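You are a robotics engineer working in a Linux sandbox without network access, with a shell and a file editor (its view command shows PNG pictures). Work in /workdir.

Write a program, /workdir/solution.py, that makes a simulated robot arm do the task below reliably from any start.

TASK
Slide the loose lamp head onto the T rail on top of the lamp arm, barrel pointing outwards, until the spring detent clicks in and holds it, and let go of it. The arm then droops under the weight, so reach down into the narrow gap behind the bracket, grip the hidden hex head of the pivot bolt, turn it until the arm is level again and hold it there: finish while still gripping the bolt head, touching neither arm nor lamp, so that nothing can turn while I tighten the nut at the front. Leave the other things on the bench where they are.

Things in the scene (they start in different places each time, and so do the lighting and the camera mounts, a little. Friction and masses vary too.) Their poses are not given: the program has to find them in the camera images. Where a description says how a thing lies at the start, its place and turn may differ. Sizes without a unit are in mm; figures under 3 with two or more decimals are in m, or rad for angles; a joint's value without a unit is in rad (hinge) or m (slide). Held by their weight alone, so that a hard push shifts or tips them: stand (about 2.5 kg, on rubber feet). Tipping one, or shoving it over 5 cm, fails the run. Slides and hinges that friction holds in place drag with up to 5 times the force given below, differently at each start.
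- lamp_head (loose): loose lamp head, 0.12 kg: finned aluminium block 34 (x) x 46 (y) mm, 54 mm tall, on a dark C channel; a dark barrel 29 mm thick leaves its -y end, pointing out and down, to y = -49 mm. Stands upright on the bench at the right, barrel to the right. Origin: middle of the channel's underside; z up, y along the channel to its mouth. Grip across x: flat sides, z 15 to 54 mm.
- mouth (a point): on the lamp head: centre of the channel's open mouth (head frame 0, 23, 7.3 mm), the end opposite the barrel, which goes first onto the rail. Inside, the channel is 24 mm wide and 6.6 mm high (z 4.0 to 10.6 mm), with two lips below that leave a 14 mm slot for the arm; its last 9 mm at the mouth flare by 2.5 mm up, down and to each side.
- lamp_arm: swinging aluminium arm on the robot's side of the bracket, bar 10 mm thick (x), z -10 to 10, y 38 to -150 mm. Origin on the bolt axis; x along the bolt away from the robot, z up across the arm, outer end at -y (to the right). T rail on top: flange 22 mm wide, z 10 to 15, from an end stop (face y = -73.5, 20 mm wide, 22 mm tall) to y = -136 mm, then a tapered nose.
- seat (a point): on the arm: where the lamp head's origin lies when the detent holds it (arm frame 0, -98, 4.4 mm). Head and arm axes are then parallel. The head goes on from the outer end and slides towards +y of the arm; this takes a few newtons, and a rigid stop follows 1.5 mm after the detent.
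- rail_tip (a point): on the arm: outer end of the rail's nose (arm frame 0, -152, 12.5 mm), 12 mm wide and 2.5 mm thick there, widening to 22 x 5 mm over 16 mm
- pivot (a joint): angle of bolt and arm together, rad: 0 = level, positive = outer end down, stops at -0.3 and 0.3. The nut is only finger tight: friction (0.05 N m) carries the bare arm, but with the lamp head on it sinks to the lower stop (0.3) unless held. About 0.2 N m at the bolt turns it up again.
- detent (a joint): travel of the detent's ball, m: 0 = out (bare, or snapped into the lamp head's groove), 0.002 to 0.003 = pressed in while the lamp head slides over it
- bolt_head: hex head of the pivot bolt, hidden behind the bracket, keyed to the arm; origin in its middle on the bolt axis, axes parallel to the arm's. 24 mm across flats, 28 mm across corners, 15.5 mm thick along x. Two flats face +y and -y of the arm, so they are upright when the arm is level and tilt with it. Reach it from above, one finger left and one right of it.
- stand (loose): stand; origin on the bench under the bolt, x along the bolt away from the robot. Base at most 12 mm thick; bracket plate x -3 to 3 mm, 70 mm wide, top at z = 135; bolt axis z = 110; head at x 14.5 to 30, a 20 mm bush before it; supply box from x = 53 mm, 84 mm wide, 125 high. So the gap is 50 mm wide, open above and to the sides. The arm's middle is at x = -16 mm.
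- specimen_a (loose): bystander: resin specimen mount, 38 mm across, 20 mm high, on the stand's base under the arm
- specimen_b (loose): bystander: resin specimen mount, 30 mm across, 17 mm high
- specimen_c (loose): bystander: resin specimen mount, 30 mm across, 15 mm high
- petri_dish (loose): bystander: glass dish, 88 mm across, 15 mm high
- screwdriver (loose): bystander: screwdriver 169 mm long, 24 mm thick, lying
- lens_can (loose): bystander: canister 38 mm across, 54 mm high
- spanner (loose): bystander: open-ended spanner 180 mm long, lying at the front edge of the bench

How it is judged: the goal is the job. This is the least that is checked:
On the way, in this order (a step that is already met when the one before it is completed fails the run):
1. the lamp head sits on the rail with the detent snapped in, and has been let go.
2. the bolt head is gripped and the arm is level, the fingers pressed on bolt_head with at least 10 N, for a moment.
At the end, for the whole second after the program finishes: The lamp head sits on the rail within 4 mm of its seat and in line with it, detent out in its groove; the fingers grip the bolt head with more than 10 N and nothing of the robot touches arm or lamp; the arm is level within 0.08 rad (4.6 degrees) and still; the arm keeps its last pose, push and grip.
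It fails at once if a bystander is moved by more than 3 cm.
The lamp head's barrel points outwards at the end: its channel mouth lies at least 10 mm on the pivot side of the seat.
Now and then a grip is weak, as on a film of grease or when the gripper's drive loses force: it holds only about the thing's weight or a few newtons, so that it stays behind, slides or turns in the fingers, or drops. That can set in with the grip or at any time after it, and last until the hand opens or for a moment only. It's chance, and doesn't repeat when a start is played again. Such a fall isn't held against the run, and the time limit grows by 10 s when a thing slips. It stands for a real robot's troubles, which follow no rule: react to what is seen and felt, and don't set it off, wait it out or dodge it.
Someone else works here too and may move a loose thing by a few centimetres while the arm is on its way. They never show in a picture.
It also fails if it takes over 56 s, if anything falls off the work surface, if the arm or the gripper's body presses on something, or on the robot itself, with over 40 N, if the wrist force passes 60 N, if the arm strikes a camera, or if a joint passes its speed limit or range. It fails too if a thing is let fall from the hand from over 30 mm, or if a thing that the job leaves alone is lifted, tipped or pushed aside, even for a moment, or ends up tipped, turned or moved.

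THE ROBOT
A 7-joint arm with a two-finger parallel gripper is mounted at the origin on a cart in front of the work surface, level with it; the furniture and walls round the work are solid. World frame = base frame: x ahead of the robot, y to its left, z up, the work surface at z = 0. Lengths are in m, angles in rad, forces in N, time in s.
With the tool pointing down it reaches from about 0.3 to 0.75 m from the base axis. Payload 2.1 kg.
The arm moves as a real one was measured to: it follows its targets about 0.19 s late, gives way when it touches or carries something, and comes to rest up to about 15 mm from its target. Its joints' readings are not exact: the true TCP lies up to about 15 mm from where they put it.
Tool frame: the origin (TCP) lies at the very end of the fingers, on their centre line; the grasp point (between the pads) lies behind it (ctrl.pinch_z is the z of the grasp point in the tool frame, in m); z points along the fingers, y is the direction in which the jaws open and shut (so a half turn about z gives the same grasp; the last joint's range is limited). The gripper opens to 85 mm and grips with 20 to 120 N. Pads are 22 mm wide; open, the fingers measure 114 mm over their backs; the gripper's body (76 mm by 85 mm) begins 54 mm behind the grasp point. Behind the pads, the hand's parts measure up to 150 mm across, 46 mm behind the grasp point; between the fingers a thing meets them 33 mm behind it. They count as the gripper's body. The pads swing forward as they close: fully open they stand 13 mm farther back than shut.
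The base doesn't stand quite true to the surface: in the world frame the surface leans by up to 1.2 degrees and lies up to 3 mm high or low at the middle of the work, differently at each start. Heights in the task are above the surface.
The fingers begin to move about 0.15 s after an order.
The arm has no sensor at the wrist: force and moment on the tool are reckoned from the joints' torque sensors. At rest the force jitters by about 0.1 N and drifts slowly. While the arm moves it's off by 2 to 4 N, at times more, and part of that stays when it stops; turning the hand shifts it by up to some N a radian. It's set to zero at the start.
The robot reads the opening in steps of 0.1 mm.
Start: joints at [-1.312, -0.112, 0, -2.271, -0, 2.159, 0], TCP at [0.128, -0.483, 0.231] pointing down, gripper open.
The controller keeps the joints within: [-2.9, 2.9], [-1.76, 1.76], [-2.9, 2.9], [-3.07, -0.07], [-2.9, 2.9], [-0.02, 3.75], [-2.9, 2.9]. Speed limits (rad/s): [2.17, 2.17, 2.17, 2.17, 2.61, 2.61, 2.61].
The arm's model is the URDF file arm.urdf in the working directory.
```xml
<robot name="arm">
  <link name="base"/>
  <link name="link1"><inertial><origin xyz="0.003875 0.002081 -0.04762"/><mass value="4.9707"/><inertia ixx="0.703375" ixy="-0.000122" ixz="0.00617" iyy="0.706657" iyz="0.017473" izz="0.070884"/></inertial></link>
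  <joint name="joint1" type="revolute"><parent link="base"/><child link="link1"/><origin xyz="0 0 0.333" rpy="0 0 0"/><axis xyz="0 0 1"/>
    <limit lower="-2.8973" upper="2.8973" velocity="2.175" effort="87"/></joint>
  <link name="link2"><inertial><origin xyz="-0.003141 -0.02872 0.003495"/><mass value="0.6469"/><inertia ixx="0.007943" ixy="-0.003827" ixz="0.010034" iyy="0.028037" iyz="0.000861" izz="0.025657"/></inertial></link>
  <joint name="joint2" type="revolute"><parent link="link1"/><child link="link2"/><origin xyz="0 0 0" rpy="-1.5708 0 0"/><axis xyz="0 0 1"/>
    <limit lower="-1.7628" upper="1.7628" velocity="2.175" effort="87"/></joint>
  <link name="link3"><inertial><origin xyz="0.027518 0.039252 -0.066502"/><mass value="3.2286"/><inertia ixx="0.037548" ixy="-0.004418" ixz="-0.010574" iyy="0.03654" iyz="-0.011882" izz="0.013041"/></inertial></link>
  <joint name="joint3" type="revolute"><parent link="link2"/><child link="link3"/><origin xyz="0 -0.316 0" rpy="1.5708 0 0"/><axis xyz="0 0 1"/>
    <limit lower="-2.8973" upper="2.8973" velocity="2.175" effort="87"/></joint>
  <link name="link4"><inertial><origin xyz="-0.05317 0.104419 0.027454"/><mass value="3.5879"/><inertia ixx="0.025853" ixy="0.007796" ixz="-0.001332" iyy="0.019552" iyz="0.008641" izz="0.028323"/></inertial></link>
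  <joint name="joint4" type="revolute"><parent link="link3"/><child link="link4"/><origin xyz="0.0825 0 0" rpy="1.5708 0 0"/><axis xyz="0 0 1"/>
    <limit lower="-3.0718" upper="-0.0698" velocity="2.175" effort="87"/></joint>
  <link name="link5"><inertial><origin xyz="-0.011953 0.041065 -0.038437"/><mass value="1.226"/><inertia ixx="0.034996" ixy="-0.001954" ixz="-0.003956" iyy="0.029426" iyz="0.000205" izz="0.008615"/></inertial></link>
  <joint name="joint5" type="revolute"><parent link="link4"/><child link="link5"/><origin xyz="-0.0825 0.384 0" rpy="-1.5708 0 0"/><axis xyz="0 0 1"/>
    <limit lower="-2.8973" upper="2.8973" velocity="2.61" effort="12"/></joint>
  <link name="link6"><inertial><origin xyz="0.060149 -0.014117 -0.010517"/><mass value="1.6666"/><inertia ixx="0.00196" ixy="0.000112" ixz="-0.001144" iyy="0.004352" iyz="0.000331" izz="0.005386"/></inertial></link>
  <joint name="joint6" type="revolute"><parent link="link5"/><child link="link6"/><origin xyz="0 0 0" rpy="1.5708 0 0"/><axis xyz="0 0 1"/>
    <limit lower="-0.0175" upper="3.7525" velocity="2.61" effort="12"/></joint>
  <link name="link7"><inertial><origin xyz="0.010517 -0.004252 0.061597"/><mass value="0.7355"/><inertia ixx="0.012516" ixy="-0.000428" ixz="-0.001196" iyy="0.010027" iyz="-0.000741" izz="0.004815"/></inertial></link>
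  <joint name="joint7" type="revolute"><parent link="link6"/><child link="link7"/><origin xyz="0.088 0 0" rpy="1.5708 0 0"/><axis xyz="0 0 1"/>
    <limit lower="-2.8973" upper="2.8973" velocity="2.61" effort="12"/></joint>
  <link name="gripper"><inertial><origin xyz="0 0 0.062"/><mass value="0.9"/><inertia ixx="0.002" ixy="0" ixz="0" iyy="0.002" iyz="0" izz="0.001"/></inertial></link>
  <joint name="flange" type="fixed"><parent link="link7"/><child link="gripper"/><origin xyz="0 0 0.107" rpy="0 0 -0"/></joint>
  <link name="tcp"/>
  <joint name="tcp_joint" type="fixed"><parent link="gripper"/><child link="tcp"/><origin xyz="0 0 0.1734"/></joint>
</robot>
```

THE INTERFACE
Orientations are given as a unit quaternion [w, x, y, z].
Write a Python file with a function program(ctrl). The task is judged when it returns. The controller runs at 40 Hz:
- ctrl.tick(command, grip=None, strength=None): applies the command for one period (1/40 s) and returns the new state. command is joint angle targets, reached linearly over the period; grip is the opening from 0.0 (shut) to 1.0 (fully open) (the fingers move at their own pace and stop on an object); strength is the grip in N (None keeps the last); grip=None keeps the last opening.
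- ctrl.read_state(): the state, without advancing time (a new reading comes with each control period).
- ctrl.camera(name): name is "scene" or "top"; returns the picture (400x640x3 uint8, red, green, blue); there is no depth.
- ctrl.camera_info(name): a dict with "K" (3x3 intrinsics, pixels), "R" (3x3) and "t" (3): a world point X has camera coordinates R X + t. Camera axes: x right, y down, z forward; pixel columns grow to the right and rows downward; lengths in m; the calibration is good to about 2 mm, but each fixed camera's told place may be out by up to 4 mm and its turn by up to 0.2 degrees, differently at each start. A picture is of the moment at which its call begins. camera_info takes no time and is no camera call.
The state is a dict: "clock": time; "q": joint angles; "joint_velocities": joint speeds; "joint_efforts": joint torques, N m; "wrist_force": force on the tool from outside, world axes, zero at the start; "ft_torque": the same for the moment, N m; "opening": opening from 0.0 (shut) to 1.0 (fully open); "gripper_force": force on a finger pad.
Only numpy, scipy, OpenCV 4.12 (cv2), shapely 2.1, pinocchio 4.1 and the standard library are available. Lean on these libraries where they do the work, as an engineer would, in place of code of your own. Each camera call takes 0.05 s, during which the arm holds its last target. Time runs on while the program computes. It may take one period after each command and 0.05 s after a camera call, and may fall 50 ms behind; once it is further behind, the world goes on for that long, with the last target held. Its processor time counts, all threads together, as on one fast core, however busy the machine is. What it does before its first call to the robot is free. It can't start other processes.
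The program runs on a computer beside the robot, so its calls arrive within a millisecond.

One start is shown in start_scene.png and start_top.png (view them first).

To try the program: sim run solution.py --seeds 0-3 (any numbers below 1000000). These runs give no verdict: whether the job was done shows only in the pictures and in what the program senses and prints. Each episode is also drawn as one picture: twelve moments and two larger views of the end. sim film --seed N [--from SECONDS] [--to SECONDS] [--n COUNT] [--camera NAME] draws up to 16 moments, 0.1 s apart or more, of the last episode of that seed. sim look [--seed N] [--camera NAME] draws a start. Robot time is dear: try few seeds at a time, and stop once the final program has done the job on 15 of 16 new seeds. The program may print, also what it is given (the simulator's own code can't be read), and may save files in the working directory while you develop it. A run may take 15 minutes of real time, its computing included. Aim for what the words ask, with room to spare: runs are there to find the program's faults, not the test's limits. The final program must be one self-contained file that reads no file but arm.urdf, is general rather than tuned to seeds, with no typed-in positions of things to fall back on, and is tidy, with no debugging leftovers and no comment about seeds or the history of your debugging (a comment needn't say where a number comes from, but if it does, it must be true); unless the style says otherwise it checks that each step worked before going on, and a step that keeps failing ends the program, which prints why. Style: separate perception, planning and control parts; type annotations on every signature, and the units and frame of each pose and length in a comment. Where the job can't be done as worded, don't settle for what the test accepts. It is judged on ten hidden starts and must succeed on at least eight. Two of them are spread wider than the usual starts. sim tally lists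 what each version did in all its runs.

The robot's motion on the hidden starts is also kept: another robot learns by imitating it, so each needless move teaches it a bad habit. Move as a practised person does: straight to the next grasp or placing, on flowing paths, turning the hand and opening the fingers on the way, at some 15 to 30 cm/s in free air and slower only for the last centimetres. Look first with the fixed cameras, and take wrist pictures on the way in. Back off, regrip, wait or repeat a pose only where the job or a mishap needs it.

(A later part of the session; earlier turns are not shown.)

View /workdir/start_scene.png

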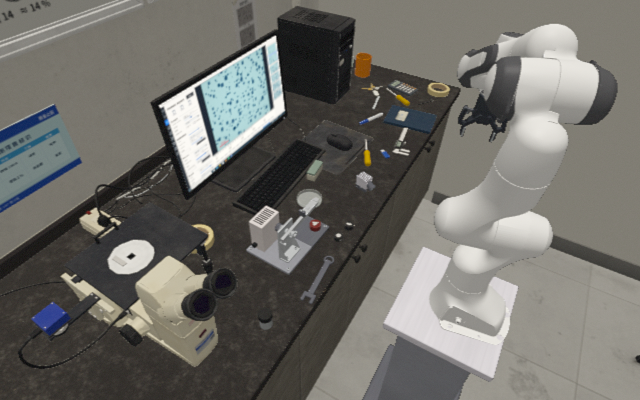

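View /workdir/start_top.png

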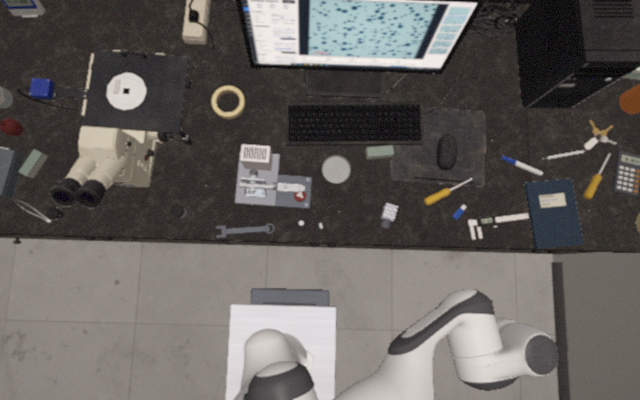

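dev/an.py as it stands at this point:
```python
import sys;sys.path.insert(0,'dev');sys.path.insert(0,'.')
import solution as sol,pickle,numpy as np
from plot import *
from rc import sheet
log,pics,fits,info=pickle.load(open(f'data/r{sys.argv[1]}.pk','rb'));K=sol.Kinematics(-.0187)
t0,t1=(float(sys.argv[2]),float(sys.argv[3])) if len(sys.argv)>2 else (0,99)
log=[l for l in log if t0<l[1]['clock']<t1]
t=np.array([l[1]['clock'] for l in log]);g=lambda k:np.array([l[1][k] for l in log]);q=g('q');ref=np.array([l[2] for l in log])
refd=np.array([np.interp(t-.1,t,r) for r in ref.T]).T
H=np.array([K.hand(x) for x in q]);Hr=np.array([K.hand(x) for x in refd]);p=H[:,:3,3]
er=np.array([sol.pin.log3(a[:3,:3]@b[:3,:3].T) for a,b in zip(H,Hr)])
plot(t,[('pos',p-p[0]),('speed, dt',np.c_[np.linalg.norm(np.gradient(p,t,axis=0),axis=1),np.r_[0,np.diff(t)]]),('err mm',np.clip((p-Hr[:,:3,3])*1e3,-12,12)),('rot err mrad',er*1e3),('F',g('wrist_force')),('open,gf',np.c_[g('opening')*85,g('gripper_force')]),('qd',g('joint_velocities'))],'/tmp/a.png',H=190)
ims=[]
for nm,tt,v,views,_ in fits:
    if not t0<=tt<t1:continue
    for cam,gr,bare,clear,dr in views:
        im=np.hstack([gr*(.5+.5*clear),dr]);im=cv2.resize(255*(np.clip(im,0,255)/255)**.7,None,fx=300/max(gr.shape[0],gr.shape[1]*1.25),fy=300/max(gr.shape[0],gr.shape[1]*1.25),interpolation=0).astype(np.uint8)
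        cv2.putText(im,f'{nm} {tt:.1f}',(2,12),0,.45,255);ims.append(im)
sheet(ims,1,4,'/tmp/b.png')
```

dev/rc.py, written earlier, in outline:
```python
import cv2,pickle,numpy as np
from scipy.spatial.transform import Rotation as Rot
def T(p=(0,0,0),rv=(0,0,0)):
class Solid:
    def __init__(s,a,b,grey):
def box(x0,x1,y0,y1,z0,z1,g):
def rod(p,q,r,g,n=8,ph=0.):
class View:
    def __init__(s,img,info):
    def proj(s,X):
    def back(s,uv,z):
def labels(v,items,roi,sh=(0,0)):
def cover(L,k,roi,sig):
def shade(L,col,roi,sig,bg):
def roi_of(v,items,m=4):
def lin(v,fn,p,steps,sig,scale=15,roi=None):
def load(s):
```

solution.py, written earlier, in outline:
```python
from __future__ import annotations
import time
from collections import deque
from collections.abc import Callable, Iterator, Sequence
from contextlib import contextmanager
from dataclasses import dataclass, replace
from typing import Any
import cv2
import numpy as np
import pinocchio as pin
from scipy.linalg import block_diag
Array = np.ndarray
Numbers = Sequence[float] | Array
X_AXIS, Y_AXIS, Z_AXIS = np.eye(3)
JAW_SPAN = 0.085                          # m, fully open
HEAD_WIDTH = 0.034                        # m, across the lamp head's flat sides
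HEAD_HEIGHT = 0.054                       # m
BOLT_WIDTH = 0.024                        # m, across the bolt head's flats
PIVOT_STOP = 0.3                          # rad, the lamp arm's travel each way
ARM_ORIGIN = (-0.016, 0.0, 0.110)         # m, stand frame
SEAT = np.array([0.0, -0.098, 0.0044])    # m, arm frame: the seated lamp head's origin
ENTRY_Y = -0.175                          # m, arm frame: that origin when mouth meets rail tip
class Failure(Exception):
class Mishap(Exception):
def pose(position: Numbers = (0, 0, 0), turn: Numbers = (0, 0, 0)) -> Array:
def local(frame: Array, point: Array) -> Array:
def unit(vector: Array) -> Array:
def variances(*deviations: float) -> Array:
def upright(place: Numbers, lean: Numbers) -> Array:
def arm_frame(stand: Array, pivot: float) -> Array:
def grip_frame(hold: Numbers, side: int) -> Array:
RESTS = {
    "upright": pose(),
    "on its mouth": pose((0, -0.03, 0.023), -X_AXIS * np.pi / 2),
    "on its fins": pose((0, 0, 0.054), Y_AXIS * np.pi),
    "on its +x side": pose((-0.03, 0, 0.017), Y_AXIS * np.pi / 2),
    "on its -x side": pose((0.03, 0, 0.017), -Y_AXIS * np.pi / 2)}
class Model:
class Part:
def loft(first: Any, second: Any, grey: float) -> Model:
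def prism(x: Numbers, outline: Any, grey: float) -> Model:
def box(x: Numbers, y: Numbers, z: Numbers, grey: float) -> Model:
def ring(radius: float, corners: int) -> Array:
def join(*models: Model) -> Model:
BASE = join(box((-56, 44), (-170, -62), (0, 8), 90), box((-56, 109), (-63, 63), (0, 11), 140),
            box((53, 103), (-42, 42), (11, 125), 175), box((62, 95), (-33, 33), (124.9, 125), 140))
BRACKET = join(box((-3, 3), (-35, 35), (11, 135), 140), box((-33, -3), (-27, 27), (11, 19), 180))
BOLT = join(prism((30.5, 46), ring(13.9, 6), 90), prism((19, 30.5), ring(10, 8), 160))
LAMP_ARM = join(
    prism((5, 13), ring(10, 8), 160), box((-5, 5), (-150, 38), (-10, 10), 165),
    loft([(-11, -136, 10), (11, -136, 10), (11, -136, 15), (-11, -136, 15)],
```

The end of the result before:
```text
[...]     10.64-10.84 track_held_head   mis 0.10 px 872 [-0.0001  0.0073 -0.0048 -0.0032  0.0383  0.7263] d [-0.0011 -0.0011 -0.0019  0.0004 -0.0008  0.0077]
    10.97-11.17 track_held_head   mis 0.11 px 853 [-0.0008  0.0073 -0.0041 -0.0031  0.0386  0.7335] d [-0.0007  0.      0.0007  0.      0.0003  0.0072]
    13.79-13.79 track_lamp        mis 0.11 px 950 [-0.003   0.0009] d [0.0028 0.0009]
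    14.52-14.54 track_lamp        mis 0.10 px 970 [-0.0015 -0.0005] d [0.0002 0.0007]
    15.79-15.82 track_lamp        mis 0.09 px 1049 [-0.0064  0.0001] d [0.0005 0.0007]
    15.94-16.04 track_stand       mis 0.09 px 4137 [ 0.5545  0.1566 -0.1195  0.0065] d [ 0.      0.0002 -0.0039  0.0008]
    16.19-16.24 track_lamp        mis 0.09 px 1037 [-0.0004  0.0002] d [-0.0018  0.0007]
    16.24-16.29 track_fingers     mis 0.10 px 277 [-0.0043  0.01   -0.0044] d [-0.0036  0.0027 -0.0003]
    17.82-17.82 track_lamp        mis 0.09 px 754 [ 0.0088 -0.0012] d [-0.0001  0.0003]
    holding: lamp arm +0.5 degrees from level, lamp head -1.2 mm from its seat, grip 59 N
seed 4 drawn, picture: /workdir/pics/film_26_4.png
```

```bash
cd /workdir; python dev/an.py 9 11 23
```

View /tmp/b.png

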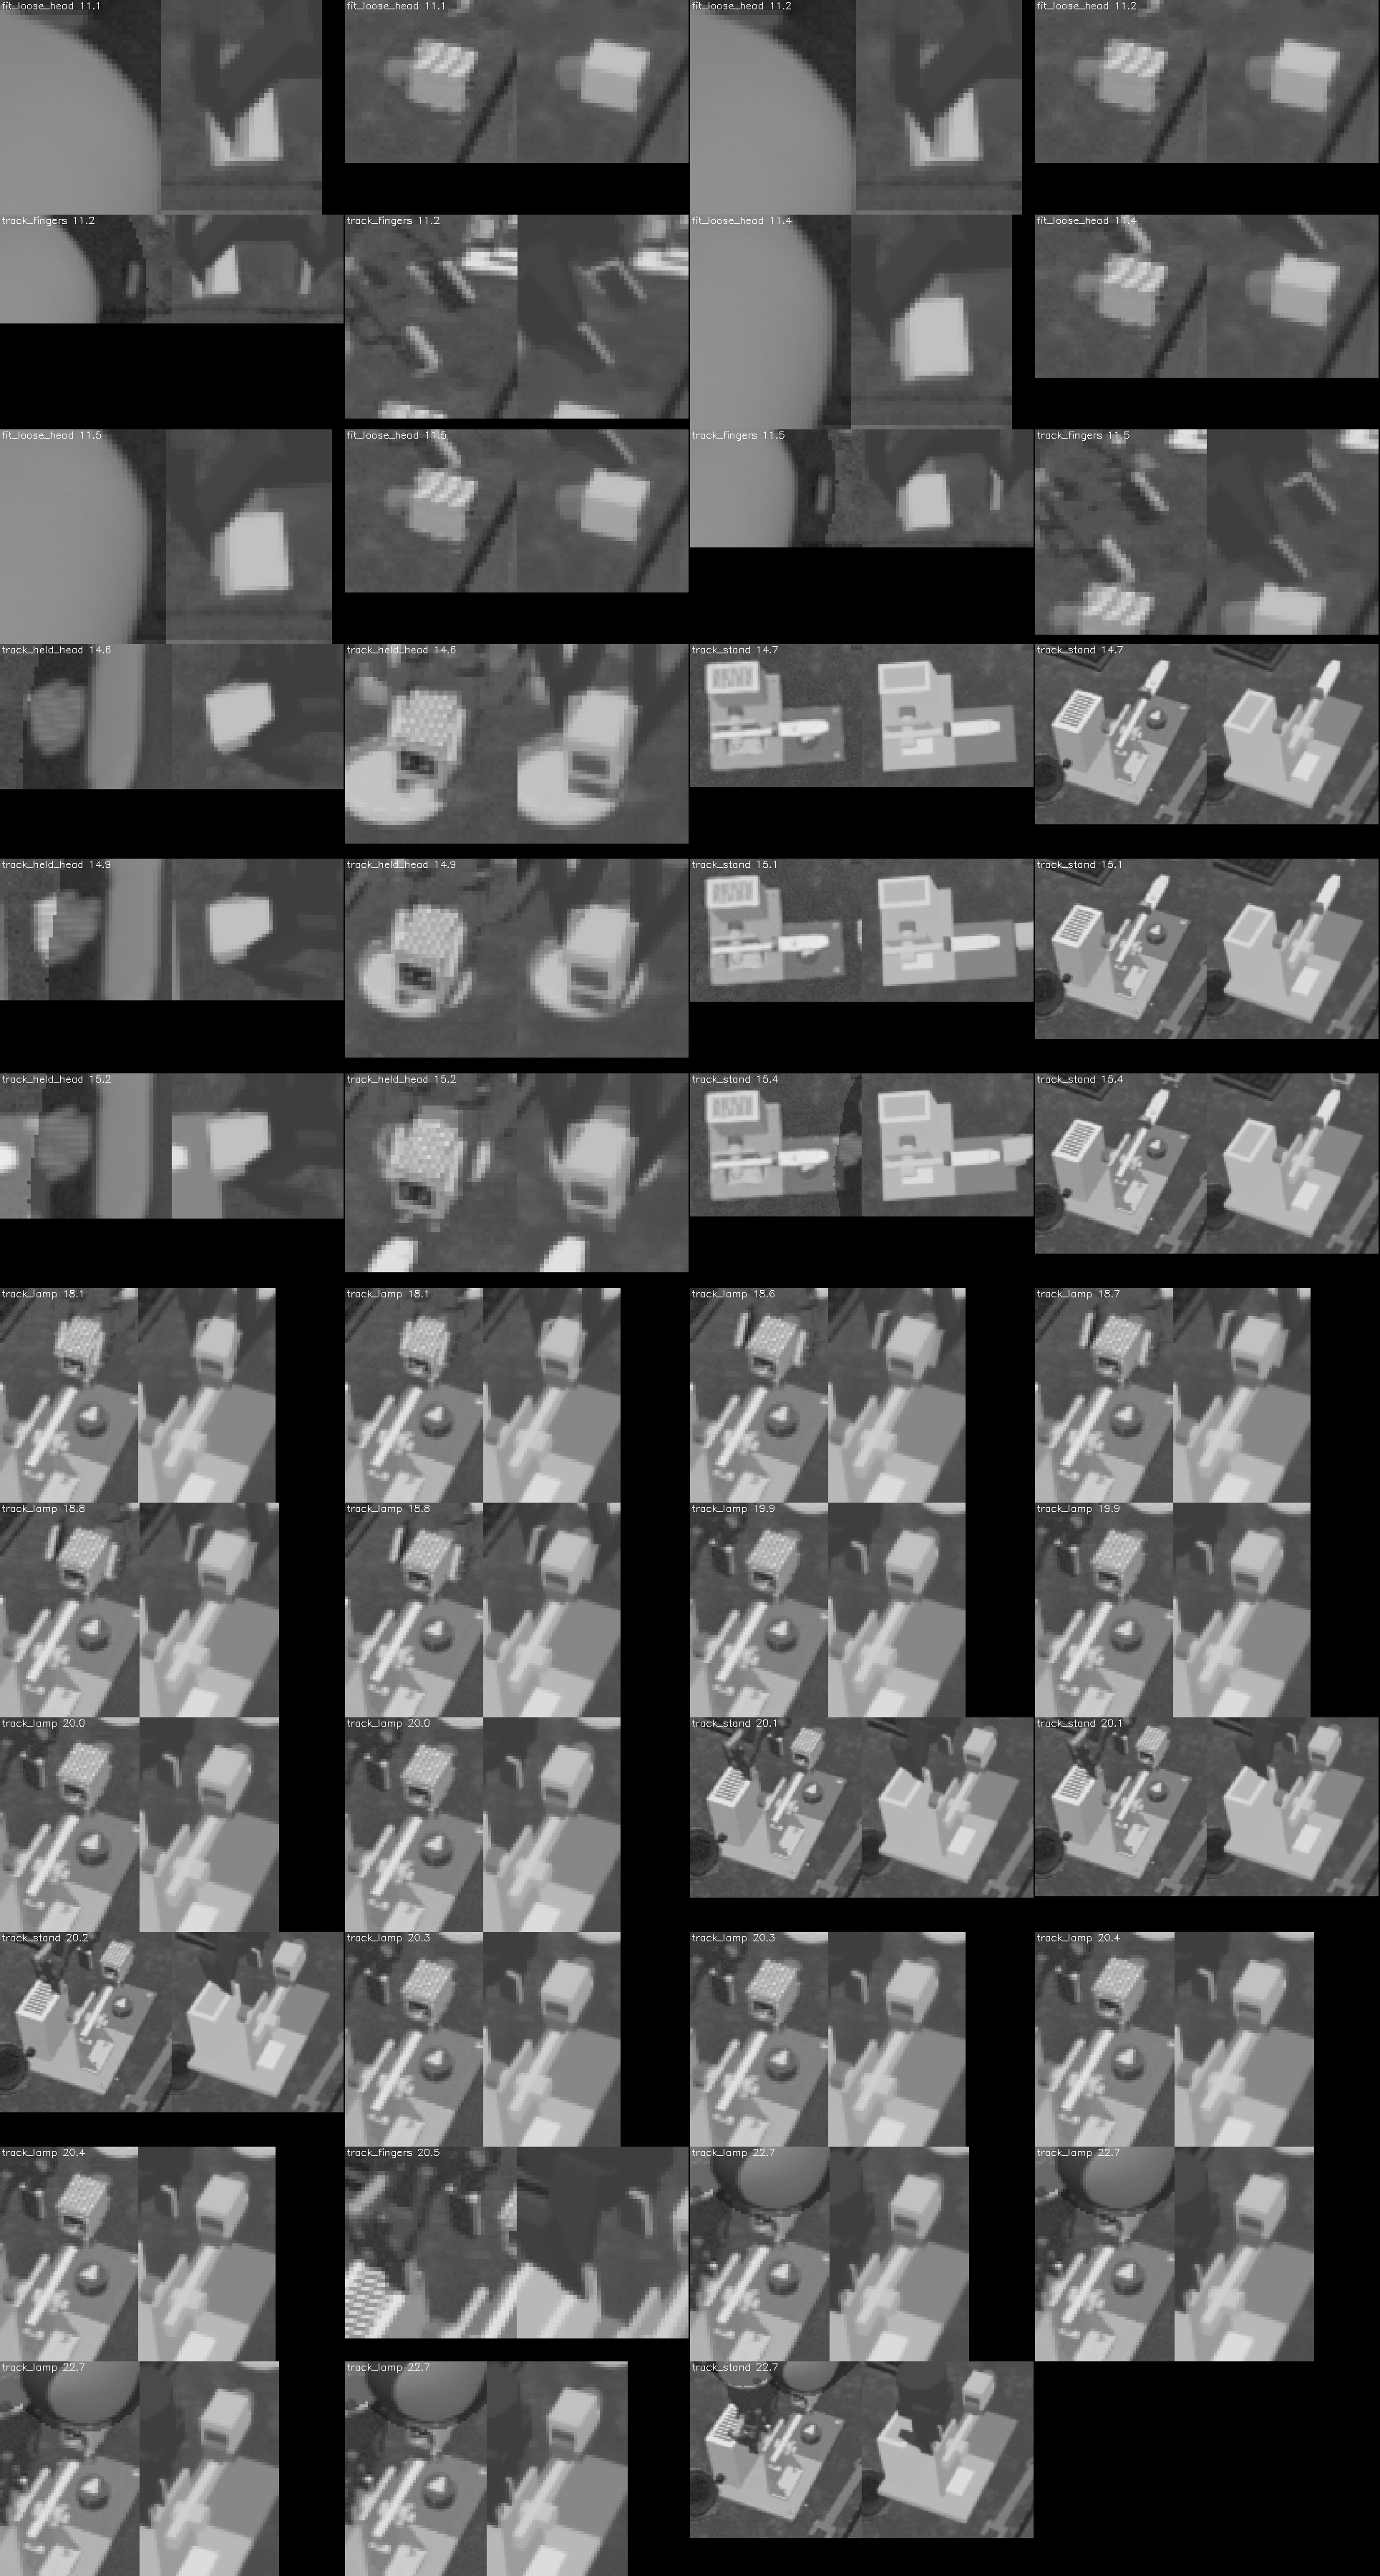

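```bash
cd /workdir; cat > dev/caps.py <<'E'
import sys;sys.path.insert(0,'dev');sys.path.insert(0,'.')
import solution as sol,pickle,numpy as np,cv2
from rc import View,sheet
K=sol.Kinematics(-.0187);D=[]
for s in(0,1,3,4,5,6,7,8,9):
    log,pics,fits,info=pickle.load(open(f'data/r{s}.pk','rb'));first={}
    for n,st,im in pics:
        g=cv2.GaussianBlur(im.astype(np.float32).mean(2),(3,3),.6)
        if n not in first:first[n]=g;continue
        if n=='scene' and st['clock']<12:continue
        off=[f[4]['offset'] for f in fits if f[1]<=st['clock']+.6][-1];v=View(im,info[n]);u=v.proj(K.hand(st['q'])[:3,3]).astype(int)
        w=(slice(max(u[1]-(50 if n=='top' else 110),0),u[1]+50),slice(u[0]-60,u[0]+60))
        rob=((g>first[n]+30)&(g>95))[w].astype(np.uint8);rob=cv2.morphologyEx(rob,cv2.MORPH_OPEN,np.ones((3,3)))
        free=(abs(g-first[n])<6)[w].astype(np.uint8);free=cv2.morphologyEx(free,cv2.MORPH_OPEN,np.ones((3,3)))
        ign=np.zeros_like(rob);cv2.circle(ign,(int(u[0]-w[1].start),int(u[1]-w[0].start)),13,1,-1)
        K.hand(st['q']);D.append((v,[K.data.oMi[j].homogeneous.copy() for j in range(8)],off,w,rob&(1-ign),free,g[w]))
C=[list(c) for c in sol.LINK_CAPSULES];P=np.array([[*c[1],*c[2],c[3]] for c in C],float)
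def draw(d,P,idx):
    v,M,off,w,rob,free,g=d;m=np.zeros_like(rob)
    for i in idx:
        e=P[i,:6].reshape(2,3)@M[C[i][0]][:3,:3].T+M[C[i][0]][:3,3]+off;dep=(e@v.R[2]+v.t[2]).min()
        cv2.line(m,*np.rint(v.proj(e)-[w[1].start,w[0].start]).astype(int).tolist(),1,int(2*P[i,6]*v.K[0,0]/dep))
    return m
def cost(P,i,O): 
    c=0
    for d,o in zip(D,O):m=o|draw(d,P,[i]);c+=np.count_nonzero(m&d[5])+6*np.count_nonzero(d[4]>m)
    return c
for step in(.008,.008,.004,.004,.002):
    for i in range(2,len(C)):
        O=[draw(d,P,[j for j in range(len(C)) if j!=i]) for d in D];best=cost(P,i,O)
        for k in([1,4,6] if C[i][0]==5 else [0,1,3,4,6]):
            for sg in(1,-1):
                Q=P.copy();Q[i,k]+=sg*step;c=cost(Q,i,O)
                if c<best-20:best=c;P=Q;break
    print(best/len(D))
print(P.round(3))
sheet([np.dstack([d[6],d[6],np.maximum(d[6],150*draw(d,P,range(len(C))))]) for d in D[::2]],1.6,10,'/tmp/a.png')
E
python dev/caps.py
```

View /tmp/a.png

```text
473.16470588235296
415.8941176470588
396.78823529411767
393.78823529411767
389.2705882352941
[[ 0.     0.    -0.316  0.     0.     0.     0.09 ]
 [ 0.     0.    -0.07   0.     0.     0.07   0.07 ]
 [ 0.     0.    -0.384  0.     0.004 -0.22   0.057]
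 [ 0.     0.03  -0.22   0.     0.05  -0.13   0.04 ]
 [ 0.     0.061 -0.13   0.     0.08   0.     0.04 ]
 [ 0.     0.082  0.     0.    -0.008  0.     0.055]
 [ 0.008  0.004  0.     0.072  0.016  0.     0.061]
 [ 0.08   0.047  0.     0.084 -0.072  0.     0.05 ]
 [ 0.012 -0.004  0.08   0.046  0.05   0.08   0.038]]
```

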